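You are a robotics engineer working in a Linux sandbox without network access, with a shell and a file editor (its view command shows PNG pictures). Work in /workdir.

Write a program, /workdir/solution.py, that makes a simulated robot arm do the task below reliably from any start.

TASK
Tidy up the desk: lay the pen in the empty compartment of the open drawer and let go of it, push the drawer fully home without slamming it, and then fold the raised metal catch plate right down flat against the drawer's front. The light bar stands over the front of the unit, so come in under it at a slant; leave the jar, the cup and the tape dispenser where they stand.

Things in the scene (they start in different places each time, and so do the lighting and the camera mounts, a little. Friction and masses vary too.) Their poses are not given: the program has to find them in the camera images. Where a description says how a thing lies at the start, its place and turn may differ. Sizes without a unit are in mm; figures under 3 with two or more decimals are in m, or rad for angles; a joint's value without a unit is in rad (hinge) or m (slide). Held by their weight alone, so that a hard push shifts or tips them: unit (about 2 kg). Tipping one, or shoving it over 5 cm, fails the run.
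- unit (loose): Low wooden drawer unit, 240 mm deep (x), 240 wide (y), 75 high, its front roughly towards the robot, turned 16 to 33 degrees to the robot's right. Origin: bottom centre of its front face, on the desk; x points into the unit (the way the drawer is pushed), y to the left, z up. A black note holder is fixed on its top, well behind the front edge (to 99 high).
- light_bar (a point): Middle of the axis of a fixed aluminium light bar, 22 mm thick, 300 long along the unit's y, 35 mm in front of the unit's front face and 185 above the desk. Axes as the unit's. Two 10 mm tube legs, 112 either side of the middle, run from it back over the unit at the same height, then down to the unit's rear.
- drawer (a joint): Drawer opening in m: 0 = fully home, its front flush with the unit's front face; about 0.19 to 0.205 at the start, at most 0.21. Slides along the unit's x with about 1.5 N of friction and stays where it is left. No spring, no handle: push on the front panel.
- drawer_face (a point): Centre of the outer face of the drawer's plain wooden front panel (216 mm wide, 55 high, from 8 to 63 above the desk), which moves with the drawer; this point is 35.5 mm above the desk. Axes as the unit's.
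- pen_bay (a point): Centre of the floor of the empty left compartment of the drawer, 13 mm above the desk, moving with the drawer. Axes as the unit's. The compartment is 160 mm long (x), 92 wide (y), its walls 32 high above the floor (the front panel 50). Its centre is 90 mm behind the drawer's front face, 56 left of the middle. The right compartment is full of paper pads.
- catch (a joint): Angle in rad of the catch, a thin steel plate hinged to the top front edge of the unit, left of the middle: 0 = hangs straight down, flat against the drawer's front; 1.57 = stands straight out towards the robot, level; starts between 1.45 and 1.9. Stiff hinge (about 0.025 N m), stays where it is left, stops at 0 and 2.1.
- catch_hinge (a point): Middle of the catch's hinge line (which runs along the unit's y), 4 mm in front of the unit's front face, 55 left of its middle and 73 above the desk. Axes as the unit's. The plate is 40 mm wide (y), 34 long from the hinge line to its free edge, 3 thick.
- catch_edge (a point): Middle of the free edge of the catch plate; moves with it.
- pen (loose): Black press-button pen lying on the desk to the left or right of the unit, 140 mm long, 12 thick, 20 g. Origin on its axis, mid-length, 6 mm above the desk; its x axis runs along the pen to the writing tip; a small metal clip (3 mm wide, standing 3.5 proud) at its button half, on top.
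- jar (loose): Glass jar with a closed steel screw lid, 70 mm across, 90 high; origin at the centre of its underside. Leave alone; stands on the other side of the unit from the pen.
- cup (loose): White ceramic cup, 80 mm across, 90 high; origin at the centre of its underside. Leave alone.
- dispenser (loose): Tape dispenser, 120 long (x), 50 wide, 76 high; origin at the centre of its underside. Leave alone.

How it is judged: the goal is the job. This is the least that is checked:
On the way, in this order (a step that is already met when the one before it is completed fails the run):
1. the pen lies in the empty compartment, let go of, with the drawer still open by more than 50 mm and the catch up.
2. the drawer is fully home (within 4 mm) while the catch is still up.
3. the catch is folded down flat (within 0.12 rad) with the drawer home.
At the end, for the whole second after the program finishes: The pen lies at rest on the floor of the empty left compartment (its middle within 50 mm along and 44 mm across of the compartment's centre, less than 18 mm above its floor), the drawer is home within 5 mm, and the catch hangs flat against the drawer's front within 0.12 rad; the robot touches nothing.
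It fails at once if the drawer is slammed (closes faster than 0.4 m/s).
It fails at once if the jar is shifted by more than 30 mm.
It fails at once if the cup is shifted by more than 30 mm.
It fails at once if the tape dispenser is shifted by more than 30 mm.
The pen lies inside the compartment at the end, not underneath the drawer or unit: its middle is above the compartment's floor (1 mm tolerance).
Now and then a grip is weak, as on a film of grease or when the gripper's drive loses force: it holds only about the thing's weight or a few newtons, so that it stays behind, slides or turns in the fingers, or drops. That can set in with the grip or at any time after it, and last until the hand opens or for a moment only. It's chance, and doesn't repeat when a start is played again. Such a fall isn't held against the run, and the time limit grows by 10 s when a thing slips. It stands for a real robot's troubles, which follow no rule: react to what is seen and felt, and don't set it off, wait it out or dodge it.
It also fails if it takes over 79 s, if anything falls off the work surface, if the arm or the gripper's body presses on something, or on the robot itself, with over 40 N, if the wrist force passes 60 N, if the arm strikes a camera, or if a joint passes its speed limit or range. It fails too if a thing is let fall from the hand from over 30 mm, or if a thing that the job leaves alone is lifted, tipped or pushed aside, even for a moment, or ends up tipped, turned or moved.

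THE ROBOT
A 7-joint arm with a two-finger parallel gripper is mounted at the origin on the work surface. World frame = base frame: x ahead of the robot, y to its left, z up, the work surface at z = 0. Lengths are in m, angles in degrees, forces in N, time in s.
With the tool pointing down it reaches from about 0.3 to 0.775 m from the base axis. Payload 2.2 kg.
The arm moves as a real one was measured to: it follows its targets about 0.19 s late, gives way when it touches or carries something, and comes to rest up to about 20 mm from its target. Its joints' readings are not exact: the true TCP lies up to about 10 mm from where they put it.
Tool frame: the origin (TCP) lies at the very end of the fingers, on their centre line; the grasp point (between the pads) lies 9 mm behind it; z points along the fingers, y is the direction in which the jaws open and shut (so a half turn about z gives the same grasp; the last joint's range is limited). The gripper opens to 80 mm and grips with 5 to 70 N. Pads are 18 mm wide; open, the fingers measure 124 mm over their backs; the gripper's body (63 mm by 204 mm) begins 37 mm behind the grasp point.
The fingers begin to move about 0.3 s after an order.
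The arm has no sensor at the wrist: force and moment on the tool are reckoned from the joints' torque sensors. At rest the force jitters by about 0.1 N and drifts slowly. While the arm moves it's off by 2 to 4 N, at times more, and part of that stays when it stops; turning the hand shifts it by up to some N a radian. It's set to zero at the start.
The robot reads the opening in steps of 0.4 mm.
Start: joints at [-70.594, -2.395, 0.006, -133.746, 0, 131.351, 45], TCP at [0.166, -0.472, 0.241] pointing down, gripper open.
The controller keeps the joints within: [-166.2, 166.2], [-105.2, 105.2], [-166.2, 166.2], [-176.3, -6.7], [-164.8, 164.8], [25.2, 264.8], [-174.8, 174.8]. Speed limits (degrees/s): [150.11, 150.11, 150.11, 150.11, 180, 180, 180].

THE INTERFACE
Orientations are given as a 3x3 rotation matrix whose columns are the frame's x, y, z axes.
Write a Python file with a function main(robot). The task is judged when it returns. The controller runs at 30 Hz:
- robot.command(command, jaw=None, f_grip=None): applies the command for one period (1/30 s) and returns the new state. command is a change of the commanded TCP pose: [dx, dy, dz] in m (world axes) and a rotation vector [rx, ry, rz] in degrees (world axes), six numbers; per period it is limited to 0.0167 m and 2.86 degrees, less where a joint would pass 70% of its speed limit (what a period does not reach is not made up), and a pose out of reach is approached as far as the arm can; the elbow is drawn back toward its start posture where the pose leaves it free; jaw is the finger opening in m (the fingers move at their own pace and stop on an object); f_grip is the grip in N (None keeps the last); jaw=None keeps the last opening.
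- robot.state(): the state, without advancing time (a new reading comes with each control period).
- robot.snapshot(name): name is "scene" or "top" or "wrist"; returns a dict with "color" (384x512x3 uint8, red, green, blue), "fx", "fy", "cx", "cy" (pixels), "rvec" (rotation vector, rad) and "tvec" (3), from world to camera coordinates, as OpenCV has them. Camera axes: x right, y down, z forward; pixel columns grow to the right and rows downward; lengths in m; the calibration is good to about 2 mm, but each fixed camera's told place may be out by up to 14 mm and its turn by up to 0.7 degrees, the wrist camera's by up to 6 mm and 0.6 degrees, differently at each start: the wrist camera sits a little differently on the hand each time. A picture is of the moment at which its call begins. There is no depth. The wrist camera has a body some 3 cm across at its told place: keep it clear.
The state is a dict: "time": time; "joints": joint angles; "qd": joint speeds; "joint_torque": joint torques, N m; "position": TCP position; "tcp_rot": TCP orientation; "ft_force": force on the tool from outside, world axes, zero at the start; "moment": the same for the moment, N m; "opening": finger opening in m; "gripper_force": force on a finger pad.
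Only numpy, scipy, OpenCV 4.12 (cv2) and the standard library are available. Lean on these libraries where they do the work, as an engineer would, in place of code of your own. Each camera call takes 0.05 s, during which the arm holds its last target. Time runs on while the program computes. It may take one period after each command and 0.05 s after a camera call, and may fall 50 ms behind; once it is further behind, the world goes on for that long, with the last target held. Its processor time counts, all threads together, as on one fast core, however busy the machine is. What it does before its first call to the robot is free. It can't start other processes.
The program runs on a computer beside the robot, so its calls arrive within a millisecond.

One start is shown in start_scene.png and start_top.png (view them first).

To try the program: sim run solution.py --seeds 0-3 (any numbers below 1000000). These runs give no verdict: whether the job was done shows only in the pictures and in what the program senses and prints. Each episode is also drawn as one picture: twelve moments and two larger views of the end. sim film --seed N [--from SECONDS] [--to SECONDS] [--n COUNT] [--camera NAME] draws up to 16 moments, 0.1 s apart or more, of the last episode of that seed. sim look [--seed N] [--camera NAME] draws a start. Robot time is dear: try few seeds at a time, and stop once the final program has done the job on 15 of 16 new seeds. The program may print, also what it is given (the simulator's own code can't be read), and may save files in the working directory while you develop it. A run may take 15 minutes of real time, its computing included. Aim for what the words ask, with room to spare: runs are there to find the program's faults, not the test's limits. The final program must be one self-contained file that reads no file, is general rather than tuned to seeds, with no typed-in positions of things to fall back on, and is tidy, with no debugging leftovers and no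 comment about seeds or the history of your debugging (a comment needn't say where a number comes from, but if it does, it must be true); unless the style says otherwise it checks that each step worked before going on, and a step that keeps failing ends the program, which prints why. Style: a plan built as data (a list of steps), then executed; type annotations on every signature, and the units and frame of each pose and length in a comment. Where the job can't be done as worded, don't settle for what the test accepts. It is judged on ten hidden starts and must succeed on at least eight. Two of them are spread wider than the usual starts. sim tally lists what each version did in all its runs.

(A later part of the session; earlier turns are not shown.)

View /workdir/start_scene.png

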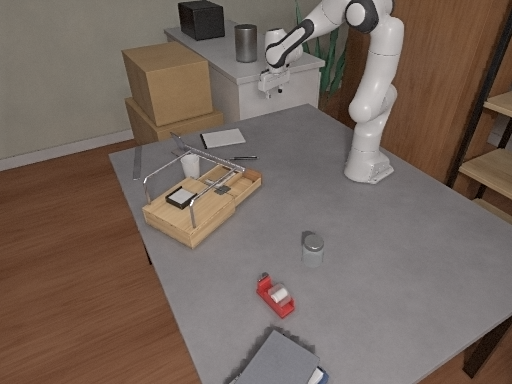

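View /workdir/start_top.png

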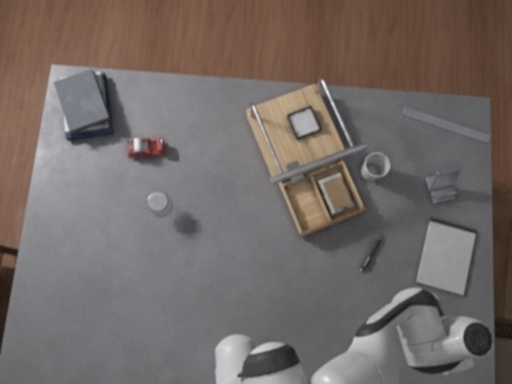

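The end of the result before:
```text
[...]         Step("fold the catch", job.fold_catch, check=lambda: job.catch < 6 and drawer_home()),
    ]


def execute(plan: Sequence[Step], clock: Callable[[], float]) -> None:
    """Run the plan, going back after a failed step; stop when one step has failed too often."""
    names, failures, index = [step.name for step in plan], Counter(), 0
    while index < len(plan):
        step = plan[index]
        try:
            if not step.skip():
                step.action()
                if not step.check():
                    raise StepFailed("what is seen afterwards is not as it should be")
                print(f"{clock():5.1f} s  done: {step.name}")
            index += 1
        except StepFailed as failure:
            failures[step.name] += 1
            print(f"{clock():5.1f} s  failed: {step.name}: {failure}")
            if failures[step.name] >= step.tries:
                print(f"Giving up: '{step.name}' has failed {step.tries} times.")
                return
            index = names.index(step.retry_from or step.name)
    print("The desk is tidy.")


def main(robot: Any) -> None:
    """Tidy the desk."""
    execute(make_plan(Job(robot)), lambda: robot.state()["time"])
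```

```bash
cd /workdir && wc -l solution.py && sed -n 1,480p solution.py
```

```bash
cd /workdir && sed -n 481,960p solution.py
```

```bash
cd /workdir && sed -n 961,1500p solution.py
```

```text
1410 solution.py
"""Lay the pen in the drawer, push the drawer home and fold the catch down.

Lengths are in m, angles in degrees, forces in N and times in s. A pose is a 4x4 matrix.
Frames:
  world   the robot's base frame, as the joint readings give it;
  unit    bottom centre of the unit's front face, x into the unit, y left, z up;
  drawer  the unit frame slid out with the drawer, so that x = 0 on the drawer's face;
  pen     middle of the pen, x along it, z upward;
  tool    TCP, z along the fingers, y along the jaws, x towards the wrist camera.

The top camera gives a rough layout; the wrist camera measures each thing before it is touched.
At the drawer the wrist camera is kept on the robot's side of the hand, away from the light bar.
"""
from __future__ import annotations

import itertools
from collections import Counter, deque
from dataclasses import dataclass, replace
from functools import cached_property
from typing import Any, Callable, Iterator, Sequence

import cv2
import numpy as np
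from numpy.typing import ArrayLike
from scipy import ndimage, optimize
from scipy.spatial.transform import Rotation

Array = np.ndarray
cv2.setNumThreads(1)

# Sizes of the things (m).
UNIT_DEPTH, UNIT_HALF, UNIT_TOP, BOARD = 0.240, 0.120, 0.075, 0.010
DRAWER_HALF, PANEL_BOTTOM, PANEL_TOP, PANEL_THICK = 0.108, 0.008, 0.063, 0.010
WALL_TOP, WALL_THICK, FLOOR = 0.045, 0.006, 0.013
BAY_X, BAY_Y = (0.010, 0.170), (0.010, 0.102)  # drawer frame
USUAL_OPENING = 0.1975
BAR_X, BAR_Z, BAR_HALF, BAR_RADIUS, LEG_Y = -0.035, 0.185, 0.150, 0.011, 0.112  # unit frame
HINGE = np.array([-0.004, 0.055, 0.073])  # unit frame
PLATE_LENGTH, PLATE_HALF, PLATE_THICK = 0.034, 0.020, 0.003
PLATE_SHOWS = (0.001, 0.0028)  # how far the plate shows beyond its sides and its free edge
CATCH_UP = (83.0, 109.0)  # degrees: the range the catch starts in
PEN_HALF, PEN_RADIUS = 0.070, 0.006
BARREL_HALF, BARREL_WIDTH = 0.054, 0.0114  # the black barrel, as the cameras see it
BUTTON_X, CLIP_X, CONE_X = -0.0605, (-0.056, -0.015), 0.0485  # pen frame: where its metal parts end
CUP_RADIUS, CUP_TOP, DISPENSER_TOP = 0.040, 0.090, 0.076

# The hand (m, tool frame).
JAW_OPEN, JAW_PICK, JAW_RELEASE, JAW_PUSH = 0.080, 0.030, 0.024, 0.004
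PAD_HALF, TIP_THICK, FINGER_THICK = 0.009, 0.014, 0.022
BODY_CENTRE, BODY_HALF = np.array([0.0, 0.0, -0.079]), np.array([0.0315, 0.102, 0.033])
CAMERA_CENTRE, CAMERA_RADIUS = np.array([0.075, 0.0, -0.0925]), 0.017
WRIST_RADIUS, WRIST_START, ARM_RADIUS = 0.045, -0.112, 0.1
PAD_MARK = np.array([0.0065, 0.0, -0.0005])  # between the pad corners that the camera sees
GRIP_DEPTH = 0.004  # the fingertips reach this far past the pen's axis
GRIP_FORCE = 25.0  # N
FINE_SEARCH = 4  # pixels: from here down, edges are sought for precision
DESK_SCORE, WOOD_SCORE = 2.2, 3.5  # the least that the pen scores in `find_pen` on each ground

# Motion.
RATE = 30.0  # Hz
LAG_TICKS = 8  # the arm is held against its targets of 5 to 8 control periods ago
LINKS = [(0, 0.333, 0), (0, 0, -90), (0, 0.316, 90), (0.0825, 0, 90), (-0.0825, 0.384, -90),
         (0, 0, 90), (0.088, 0, 90)]  # modified Denavit-Hartenberg a, d (m) and alpha (degrees)
# The arm as a spring with dry friction in its joints. Only the ratios of these figures matter.
JOINT_STIFFNESS = np.array([40.0, 30, 50, 25, 35, 25, 10])  # N m / rad
TOOL_STIFFNESS = np.repeat([134.0, 6.5], 3)  # N / m, N m / rad
FRICTION = np.array([0.15, 0.59, 0.15, 0.58, 0.6, 0.59, 0.28])  # N m: the part that is made up for
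HIGH, LOW = 0.235, 0.112  # m above the desk: over the light bar; over all but the light bar
AMPLE_ROOM = 0.014  # m: more clearance than this is no better
TOUCH_FORCE, BUMP_FORCE = 2.8, 18.0  # N at the wrist: a support is felt; a move is broken off
MOST_DRAG = 1.3  # N on the pads: more than the drawer or the catch needs to keep moving
BAY_YAW, BAY_ROLL = -15.0, -3.0  # degrees, unit frame: the pen's far end passes beside the catch
MOST_YAW = 33.0  # degrees left of the arm's plane: as far as the last joint turns the upright hand
SLANT, SLANT_YAW = 55.0, -19.0  # degrees, unit frame: the hand under the light bar
PUSH_Y, PUSH_Z = 0.094, 0.050  # m, unit frame: the middle of the fingertip that pushes the drawer
# The pen's middle (m, drawer frame) and its pitch (degrees, far end down) on its way in: the far
# end dips under the catch before the near end passes the front panel.
OVER_BAY = (0.082, 0.051, LOW, 0.0)
INTO_BAY = [(0.067, 0.051, 0.098, 8.0), (0.067, 0.051, 0.074, 13.0), (0.086, 0.051, 0.061, 9.0),
            (0.090, 0.051, 0.036, 4.0), (0.090, 0.051, 0.028, 0.0)]


class StepFailed(Exception):
    """A step did not work; the message says why."""


# ---------------------------------------------------------------------------------- geometry

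def turn(axis: str, angle: float) -> Array:
    """Rotation matrix for `angle` degrees about the x, y or z axis."""
    return cv2.Rodrigues(np.eye(3)["xyz".index(axis)] * np.radians(angle))[0]


def pose(position: ArrayLike = (0, 0, 0), rotation: ArrayLike = np.eye(3)) -> Array:
    """Pose from a position (m) and a rotation matrix, both in the same frame."""
    result = np.eye(4)
    result[:3, :3], result[:3, 3] = rotation, position
    return result


def apply(frame: Array, points: ArrayLike) -> Array:
    """Points (m) given in `frame`, expressed in the frame that `frame` is given in."""
    return np.asarray(points, float) @ frame[:3, :3].T + frame[:3, 3]


def local(frame: Array, points: ArrayLike) -> Array:
    """The inverse of `apply`."""
    return (np.asarray(points, float) - frame[:3, 3]) @ frame[:3, :3]


def shifted(frame: Array, offset: ArrayLike) -> Array:
    """`frame` moved by `offset` (m, in the frame that it is given in)."""
    return pose(frame[:3, 3] + offset, frame[:3, :3])


def heading(vector: ArrayLike) -> float:
    """Direction of a vector about the z axis (degrees)."""
    return float(np.degrees(np.arctan2(vector[1], vector[0])))


def corners(low: ArrayLike, high: ArrayLike) -> Array:
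    """The eight corners of a box (m)."""
    return np.array(list(itertools.product(*zip(low, high))))


def line(start: ArrayLike, end: ArrayLike, step: float = 0.005) -> Array:
    """Points (m) along a straight line, at most `step` apart."""
    return np.linspace(start, end, int(np.linalg.norm(np.subtract(end, start)) / step) + 2)


CAMERA_BEHIND = turn("y", 180)  # tool pointing down, its camera towards -x


def hand_rotation(yaw: float, lean: float = 0.0) -> Array:
    """Tool facing `yaw`, camera behind, fingers swung forward from down by `lean` (degrees)."""
    return turn("z", yaw) @ turn("y", -lean) @ CAMERA_BEHIND


def to_coords(tool: Array) -> Array:
    """World tool pose as x, y, z (m), yaw and tilt vector (degrees), for interpolation.

    The yaw is unwrapped so that the hand never turns through the last joint's dead zone.
    """
    tilt = Rotation.align_vectors(-tool[:3, 2], [0, 0, 1])[0]
    bearing = heading(tool[:3, 3])
    yaw = (heading(tilt.inv().apply(tool[:3, 0])) - bearing + 110) % 360 - 110 + bearing
    return np.r_[tool[:3, 3], yaw, tilt.as_rotvec(degrees=True)[:2]]


def from_coords(coords: Array) -> Array:
    """The inverse of `to_coords`."""
    tilt = Rotation.from_rotvec([coords[4], coords[5], 0], degrees=True).as_matrix()
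    return pose(coords[:3], tilt @ turn("z", coords[3]) @ turn("x", 180))


def difference(target: Array, start: Array) -> Array:
    """Shift (m) and rotation vector (degrees) from one world pose to another, in world axes."""
    rotation = Rotation.from_matrix(target[:3, :3] @ start[:3, :3].T)
    return np.r_[target[:3, 3] - start[:3, 3], rotation.as_rotvec(degrees=True)]


@dataclass(frozen=True)
class Unit:
    """The drawer unit: its pose (world) and how far its drawer is open (m)."""
    frame: Array
    opening: float

    @property
    def drawer(self) -> Array:
        """The drawer frame (world)."""
        return self.frame @ pose([-self.opening, 0, 0])

    def boxes(self) -> list[Array]:
        """Corners (m, unit frame) of the case, the drawer and its front panel."""
        face = -self.opening
        return [corners((0, -UNIT_HALF, 0), (UNIT_DEPTH, UNIT_HALF, UNIT_TOP)),
                corners((face, -DRAWER_HALF, PANEL_BOTTOM), (0.001, DRAWER_HALF, WALL_TOP)),
                corners((face, -DRAWER_HALF, PANEL_BOTTOM),
                        (face + PANEL_THICK, DRAWER_HALF, PANEL_TOP))]

    def covers(self, points: Array, margin: float = 0.0) -> Array:
        """Which points (m, world) lie over the unit or its drawer, grown by `margin` (m)."""
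        x, y, _ = np.moveaxis(local(self.frame, points), -1, 0)
        half = np.where(x > -margin, UNIT_HALF, DRAWER_HALF) + margin
        return (x > -self.opening - margin) & (x < UNIT_DEPTH + margin) & (np.abs(y) < half)

    def obstacles(self) -> Array:
        """Rows of x, y, z, radius (m, world) along the edges that the hand could meet."""
        face, rear = -self.opening, BAY_X[1] - self.opening
        edges = [((x, -DRAWER_HALF, z), (x, DRAWER_HALF, z)) for x, z in (
            (face, PANEL_TOP), (face + PANEL_THICK, PANEL_TOP), (face, 0.04), (face, 0.02),
            (face + PANEL_THICK, 0.04), (face + PANEL_THICK, 0.02), (rear, WALL_TOP),
            (rear, 0.025), (0, UNIT_TOP))]
        edges += [((face, y, z), (0, y, z)) for z in (WALL_TOP, 0.03, 0.015)
                  for y in (-DRAWER_HALF, -BAY_Y[1], BAY_Y[0] - WALL_THICK, *BAY_Y, DRAWER_HALF)]
        edges += [((0, y, z), (UNIT_DEPTH, y, z))
                  for y in (-UNIT_HALF, UNIT_HALF) for z in (UNIT_TOP, 0.05, 0.025)]
        edges += [tuple(plate_outline(angle)[1:3]) for angle in np.linspace(*CATCH_UP, 3)]
        tubes = [((BAR_X, -BAR_HALF, BAR_Z), (BAR_X, BAR_HALF, BAR_Z))]
        tubes += [((BAR_X, y, BAR_Z), (UNIT_DEPTH, y, BAR_Z)) for y in (-LEG_Y, LEG_Y)]
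        return np.vstack([spheres(apply(self.frame, line(*ends)), radius)
                          for group, radius in ((edges, 0.0), (tubes, BAR_RADIUS))
                          for ends in group])


def spheres(points: Array, radius: float) -> Array:
    """Obstacle rows x, y, z, radius (m) for points."""
    return np.c_[points, np.full(len(points), radius)]


def plate_axes(angle: float) -> tuple[Array, Array]:
    """Unit vectors (unit frame) along the catch plate and out of its upper face."""
    sin, cos = np.sin(np.radians(angle)), np.cos(np.radians(angle))
    return np.array([-sin, 0, -cos]), np.array([-cos, 0, sin])


def plate_outline(angle: float) -> Array:
    """Corners (m, unit frame) of the catch plate: hinge, free edge, free edge, hinge."""
    along, side = plate_axes(angle)[0] * PLATE_LENGTH, np.array([0, PLATE_HALF, 0])
    return HINGE + np.array([-side, along - side, along + side, side])


def box_distance(points: Array, centre: ArrayLike, half: ArrayLike) -> Array:
    """Signed distance (m) of points from an axis-aligned box."""
    excess = np.abs(points - centre) - half
    return np.linalg.norm(np.maximum(excess, 0), axis=1) + np.minimum(excess.max(axis=1), 0)


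def clearance(tool: Array, jaw: float, obstacles: Array) -> float:
    """Least distance (m) from the hand at world pose `tool`, opened to `jaw`, to the obstacles."""
    points = local(tool, obstacles[:, :3])
    mirrored = np.c_[points[:, 0], np.abs(points[:, 1]) - jaw / 2, points[:, 2]]
    radial = np.hypot(points[:, 0], points[:, 1]) - WRIST_RADIUS
    distances = np.min([
        box_distance(points, BODY_CENTRE, BODY_HALF),
        box_distance(mirrored, (0, TIP_THICK / 2, -0.012), (PAD_HALF, TIP_THICK / 2, 0.012)),
        box_distance(mirrored, (0, FINGER_THICK / 2, -0.036), (0.0105, FINGER_THICK / 2, 0.012)),
        np.linalg.norm(points - CAMERA_CENTRE, axis=1) - CAMERA_RADIUS,
        np.hypot(np.maximum(radial, 0), np.maximum(points[:, 2] - WRIST_START, 0))], axis=0)
    return float(np.min(distances - obstacles[:, 3]))


def fingertip_pose(rotation: Array, jaw: float, point: Array, normal: Array) -> Array:
    """Tool pose (unit frame) that puts the left fingertip, at opening `jaw` (m), on a plane.

    The plane passes through `point` (m) and faces `normal`; the tip's middle lies over `point`.
    """
    tip = corners((-PAD_HALF, -TIP_THICK / 2, 0), (PAD_HALF, TIP_THICK / 2, 0)) @ rotation.T
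    middle = point - normal * (tip @ normal).min()
    return pose(middle - rotation[:, 1] * (jaw + TIP_THICK) / 2, rotation)


def slant_rotation(slant: float = SLANT) -> Array:
    """Tool orientation (unit frame) at `slant` (degrees), with its flat side facing the bar."""
    fingers = hand_rotation(SLANT_YAW, slant)[:, 2]
    camera = np.cross([0, 1, 0], fingers)
    camera /= np.linalg.norm(camera)
    return np.c_[camera, np.cross(fingers, camera), fingers]


# ------------------------------------------------------------------------------------ vision

@dataclass(frozen=True)
class View:
    """A picture (RGB), its camera matrix (pixels) and the camera's pose (world)."""
    image: Array
    matrix: Array
    frame: Array

    @staticmethod
    def of(shot: dict[str, Any]) -> View:
        """View from one of the robot's snapshots."""
        matrix = np.array([[shot["fx"], 0, shot["cx"]], [0, shot["fy"], shot["cy"]], [0, 0, 1]])
        rotation = Rotation.from_rotvec(shot["rvec"]).as_matrix()
        return View(shot["color"], matrix, np.linalg.inv(pose(shot["tvec"], rotation)))

    def project(self, points: ArrayLike) -> Array:
        """Pixels of points (m, world)."""
        scaled = local(self.frame, points) @ self.matrix.T
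        return scaled[..., :2] / np.maximum(scaled[..., 2:], 1e-3)

    def rays(self, pixels: ArrayLike) -> Array:
        """Directions (world) through pixels, scaled to a depth of 1 m."""
        flat = (np.asarray(pixels, float) - self.matrix[:2, 2]) / np.diag(self.matrix)[:2]
        return np.concatenate([flat, np.ones_like(flat[..., :1])], -1) @ self.frame[:3, :3].T

    def sample(self, values: Array, points: Array) -> Array:
        """A per-pixel array read at a grid of points (m, world)."""
        return read(values, self.project(points))

    def sees(self, points: Array) -> Array:
        """Which points (m, world) fall inside the picture."""
        pixels = self.project(points)
        return np.all((pixels > 2) & (pixels < np.array(self.image.shape[1::-1]) - 3), axis=-1)

    @cached_property
    def brightness(self) -> Array:
        """Log brightness per pixel."""
        return np.log(cv2.cvtColor(self.image, cv2.COLOR_RGB2GRAY).astype(np.float32) + 8)

    @cached_property
    def warmth(self) -> Array:
        """Log of red over blue per pixel: high on wood, near zero on the desk, metal and pen."""
        colour = cv2.GaussianBlur(self.image.astype(np.float32), (0, 0), 0.7) + 8
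        return np.log(colour[..., 0] / colour[..., 2])

    @cached_property
    def tint(self) -> Array:
        """Red less blue per pixel, as a share of white: linear, so it places edges without bias."""
        colour = cv2.GaussianBlur(self.image.astype(np.float32), (0, 0), 0.7)
        return (colour[..., 0] - colour[..., 2]) / 255

    @cached_property
    def woodiness(self) -> Array:
        """Warmth, levelled out within the wood so that only its outline remains."""
        return ndimage.grey_closing(np.clip(self.warmth, 0.1, 0.4), 27)

    @cached_property
    def paleness(self) -> Array:
        """Per pixel, a value that is lower on the black pen than on desk, wood or shadow."""
        return self.brightness + 1.5 * self.warmth


def read(values: Array, pixels: Array) -> Array:
    """A per-pixel array interpolated at a grid of pixel positions."""
    return cv2.remap(values, pixels.astype(np.float32), None, cv2.INTER_LINEAR,
                     borderMode=cv2.BORDER_REPLICATE)


def grid(frame: Array, half_x: float, half_y: float, step: float) -> Array:
    """Points (m) on the xy plane of `frame`: columns run along x, rows along y."""
    x, y = np.meshgrid(*(np.arange(-round(half / step), round(half / step) + 1) * step
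                         for half in (half_x, half_y)))
    return apply(frame, np.dstack([x, y, np.zeros_like(x)]))


def desk_grid(height: float, step: float) -> Array:
    """Points (m, world) at `height` over the desk in front of the robot."""
    return grid(pose([0.55, 0, height]), 0.42, 0.66, step)


def in_reach(points: Array) -> Array:
    """Which points (m, world) lie about within the arm's reach."""
    radius = np.hypot(points[..., 0], points[..., 1])
    return (radius > 0.26) & (radius < 0.78)


def relative_shade(view: View, points: Array) -> Array:
    """Log brightness at a desk grid (m, world), relative to that of the desk round about."""
    grey = view.sample(cv2.cvtColor(view.image, cv2.COLOR_RGB2GRAY), points)
    return np.log((grey + 5.0) / (cv2.medianBlur(grey, 91) + 5.0)).astype(np.float32)


def find_unit(top: View) -> Unit:
    """Rough pose of the unit: where its outline best matches the wood in the top picture."""
    step, yaws = 0.005, np.arange(-10, 62, 2)
    points = desk_grid(PANEL_TOP, step)
    warmth = top.sample(top.warmth, points)
    wood = np.clip((warmth - np.median(warmth) - 0.1) / 0.15, 0, 1)
    patch, scores = grid(pose(), 0.3, 0.3, step), []
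    for yaw in yaws:
        model = Unit(pose(rotation=turn("z", yaw)), USUAL_OPENING)
        inner = model.covers(patch) & ~model.covers(patch, -0.03)
        outer = model.covers(patch, 0.03) & ~model.covers(patch)
        outer &= local(model.frame, patch)[..., 0] < 0.15
        kernel = (inner / inner.sum() - outer / outer.sum()).astype(np.float32)
        scores.append(cv2.filter2D(wood, -1, kernel, borderType=cv2.BORDER_CONSTANT))
    scores = np.array(scores) * in_reach(points)
    if scores.max() < 0.4:
        raise StepFailed("the top camera does not see the unit")
    best, row, column = np.unravel_index(scores.argmax(), scores.shape)
    return Unit(pose(points[row, column] * [1, 1, 0], turn("z", yaws[best])), USUAL_OPENING)


def arm_mask(top: View, joints: Array) -> Array:
    """1 on the pixels that the arm covers at the given joint angles (degrees), else 0."""
    mask, places = np.zeros(top.image.shape[:2], np.float32), joint_frames(joints)[:, :3, 3]
    for point in np.vstack([line(a, b, 0.02) for a, b in zip(places, places[1:])]):
        radius = top.matrix[0, 0] * ARM_RADIUS / local(top.frame, point)[2]
        cv2.circle(mask, top.project(point).astype(int), int(radius), 1, cv2.FILLED)
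    return mask


def find_clutter(top: View, unit: Unit, mask: Array) -> Array:
    """Obstacle rows (m, world) round the cup, the jar and the red dispenser, outside `mask`."""
    step, margin = 0.003, 0.005
    points = desk_grid(CUP_TOP, step)
    shade = cv2.GaussianBlur(relative_shade(top, points), (0, 0), 1)
    slope = (cv2.Sobel(shade, -1, 1, 0) + 1j * cv2.Sobel(shade, -1, 0, 1)) / 8
    direction = slope ** 2 / (np.abs(slope) ** 2 + 0.006 ** 2)  # doubled angle: either polarity
    patch = grid(pose(), 0.048, 0.048, step) @ [1, 1j, 0]
    ring = np.exp(-0.5 * ((np.abs(patch) - 0.036) / 0.004) ** 2)
    ring /= ring.sum()
    radial = ring * np.exp(2j * np.angle(patch))
    roundness = (cv2.filter2D(direction.real, -1, radial.real)
                 + cv2.filter2D(direction.imag, -1, radial.imag))
    rim_shade = cv2.filter2D(cv2.dilate(shade, np.ones((3, 3))), -1, ring)  # a shadow's is dark
    roundness += 2 * np.minimum(rim_shade, 0.15)
    roundness *= (rim_shade > 0) & ~unit.covers(points, 0.045) & (top.sample(mask, points) == 0)
    peaks = (roundness == ndimage.maximum_filter(roundness, 21)) & (roundness > 0.75)
    rim = np.array([turn("z", angle)[:, 0] for angle in range(0, 360, 10)]) * CUP_RADIUS
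    outlines = [(centre + rim, CUP_TOP) for centre in points[peaks]]

    points = desk_grid(DISPENSER_TOP / 2, step)
    red, green, blue = np.moveaxis(top.sample(top.image, points) + 5.0, -1, 0)
    reddish = (np.log(red * blue / green ** 2) > 0.2) & (red > 1.25 * green)
    reddish &= ~unit.covers(points, 0.02) & (points[..., 0] < unit.frame[0, 3] + 0.15)
    reddish = ndimage.binary_opening(reddish)
    labels, count = ndimage.label(ndimage.binary_dilation(reddish, iterations=10))  # over the roll
    if count:
        blob = points[reddish & (labels == np.bincount(labels[reddish]).argmax())]
        box = np.c_[cv2.boxPoints(cv2.minAreaRect(blob[:, :2].astype(np.float32))), np.zeros(4)]
        outlines = [(ring, height) for ring, height in outlines  # less the roll of tape
                    if np.linalg.norm((ring.mean(axis=0) - box.mean(axis=0))[:2]) > 0.055]
        outlines.append((np.vstack([line(box[i - 1], box[i]) for i in range(4)]), DISPENSER_TOP))
    rings = [spheres(outline * [1, 1, 0] + [0, 0, z], margin)
             for outline, height in outlines for z in np.arange(height - margin, 0, -0.02)]
    return np.vstack(rings) if rings else np.empty((0, 4))


def find_stripes(values: Array, points: Array, step: float, limit: float,
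                 penalty: Array) -> Iterator[tuple[Array, float]]:
    """Poses (world) and scores of pen-sized low stripes in `values` on a grid, the best first.

    `step` (m) is the grid's; contrast counts up to `limit`; `penalty` is charged on the flanks.
    """
    patch, yaws, scores = grid(pose(), BARREL_HALF, BARREL_HALF, step), range(0, 180, 5), []
    for yaw in yaws:
        rotation = turn("z", yaw)
        flanks = [np.c_[np.eye(2), side * rotation[:2, 1] * 0.014 / step] for side in (-1, 1)]
        (left, left_cost), (right, right_cost) = (
            [cv2.warpAffine(layer, flank, layer.shape[::-1], borderMode=cv2.BORDER_REPLICATE)
             for layer in (values, penalty)] for flank in flanks)
        ridge = np.clip(np.minimum(left, right) - values, -limit / 3, limit)
        along, across, _ = np.moveaxis(np.abs(patch @ rotation), -1, 0)
        kernel = ((across < 0.0035) & (along < BARREL_HALF)).astype(np.float32)
        scores.append(cv2.filter2D(ridge - np.maximum(left_cost, right_cost), -1,
                                   kernel / kernel.sum(), borderType=cv2.BORDER_CONSTANT))
    best, best_yaw = np.max(scores, axis=0), np.argmax(scores, axis=0)
    while best.max() > limit / 4:
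        cell = np.unravel_index(best.argmax(), best.shape)
        stripe = pose(points[cell], turn("z", yaws[best_yaw[cell]]))
        yield stripe, float(best[cell])
        best[np.all(np.abs(local(stripe, points)) < [0.08, 0.015, 1], axis=-1)] = 0


def find_pen_from_top(top: View, mask: Array, ruled_out: Sequence[Array]) -> Array:
    """Rough pose (world) of the pen on the desk, outside `mask` and `ruled_out` (m, world)."""
    step = 0.003
    points = desk_grid(PEN_RADIUS, step)
    shade, warmth = relative_shade(top, points), top.sample(top.warmth, points)
    penalty = (2 * np.clip(cv2.blur(shade, (5, 5)) - 0.12, 0, 0.3)
               + 2 * np.clip(warmth - np.median(warmth) - 0.12, 0, 0.2)
               + top.sample(mask, points) + ~in_reach(points))
    penalty = cv2.dilate(penalty.astype(np.float32), np.ones((3, 3)))
    for pen, _ in find_stripes(shade, points, step, 0.3, penalty):
        if all(np.linalg.norm(pen[:3, 3] - place) > 0.06 for place in ruled_out):
            return pen
    raise StepFailed("the top camera does not see the pen")


def pen_edges() -> tuple[Array, Array, Array]:
    """Points (m, pen frame) on the pen's edges, and two sets of weighted directions (x, y).

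    The first leads to the paler side of the edge; the second out of the pen, on its outline.
    """
    radius, clip_top, button, none = BARREL_WIDTH / 2, PEN_RADIUS + 0.003, 0.003, (0, 0)
    arc = np.array([turn("x", angle)[:, 2] for angle in range(-60, 61, 5)]) * radius
    edges = [(arc + [CONE_X, 0, 0], (1, 0), none), (arc + [BUTTON_X, 0, 0], (-1, 0), none)]
    for side, clip_end in zip((1, -1), CLIP_X):
        lines = [((BUTTON_X, radius, 0), (CONE_X, radius, 0), (0, 1), (0, 0.5)),
                 ((CONE_X + 0.002, radius, 0), (PEN_HALF, 0.001, 0), none, (0.1, 0.4)),
                 ((-PEN_HALF, button, 0), (BUTTON_X - 0.002, button, 0), none, (0, 0.3)),
                 ((-PEN_HALF, 0, 0), (-PEN_HALF, button, 0), none, (-0.2, 0)),
                 ((clip_end, -0.002, clip_top), (clip_end, 0.002, clip_top), (0.4 * side, 0), none),
                 ((CLIP_X[0], 0.0015, clip_top), (CLIP_X[1], 0.0015, clip_top), (0, -0.3), none)]
        edges += [(line(a, b, 0.0005) * [1, side, 1], *np.multiply(ways, [1, side]))
                  for a, b, *ways in lines]
    rows = [(point, *np.divide(ways, len(points))) for points, *ways in edges for point in points]
    return tuple(map(np.array, zip(*rows)))
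```

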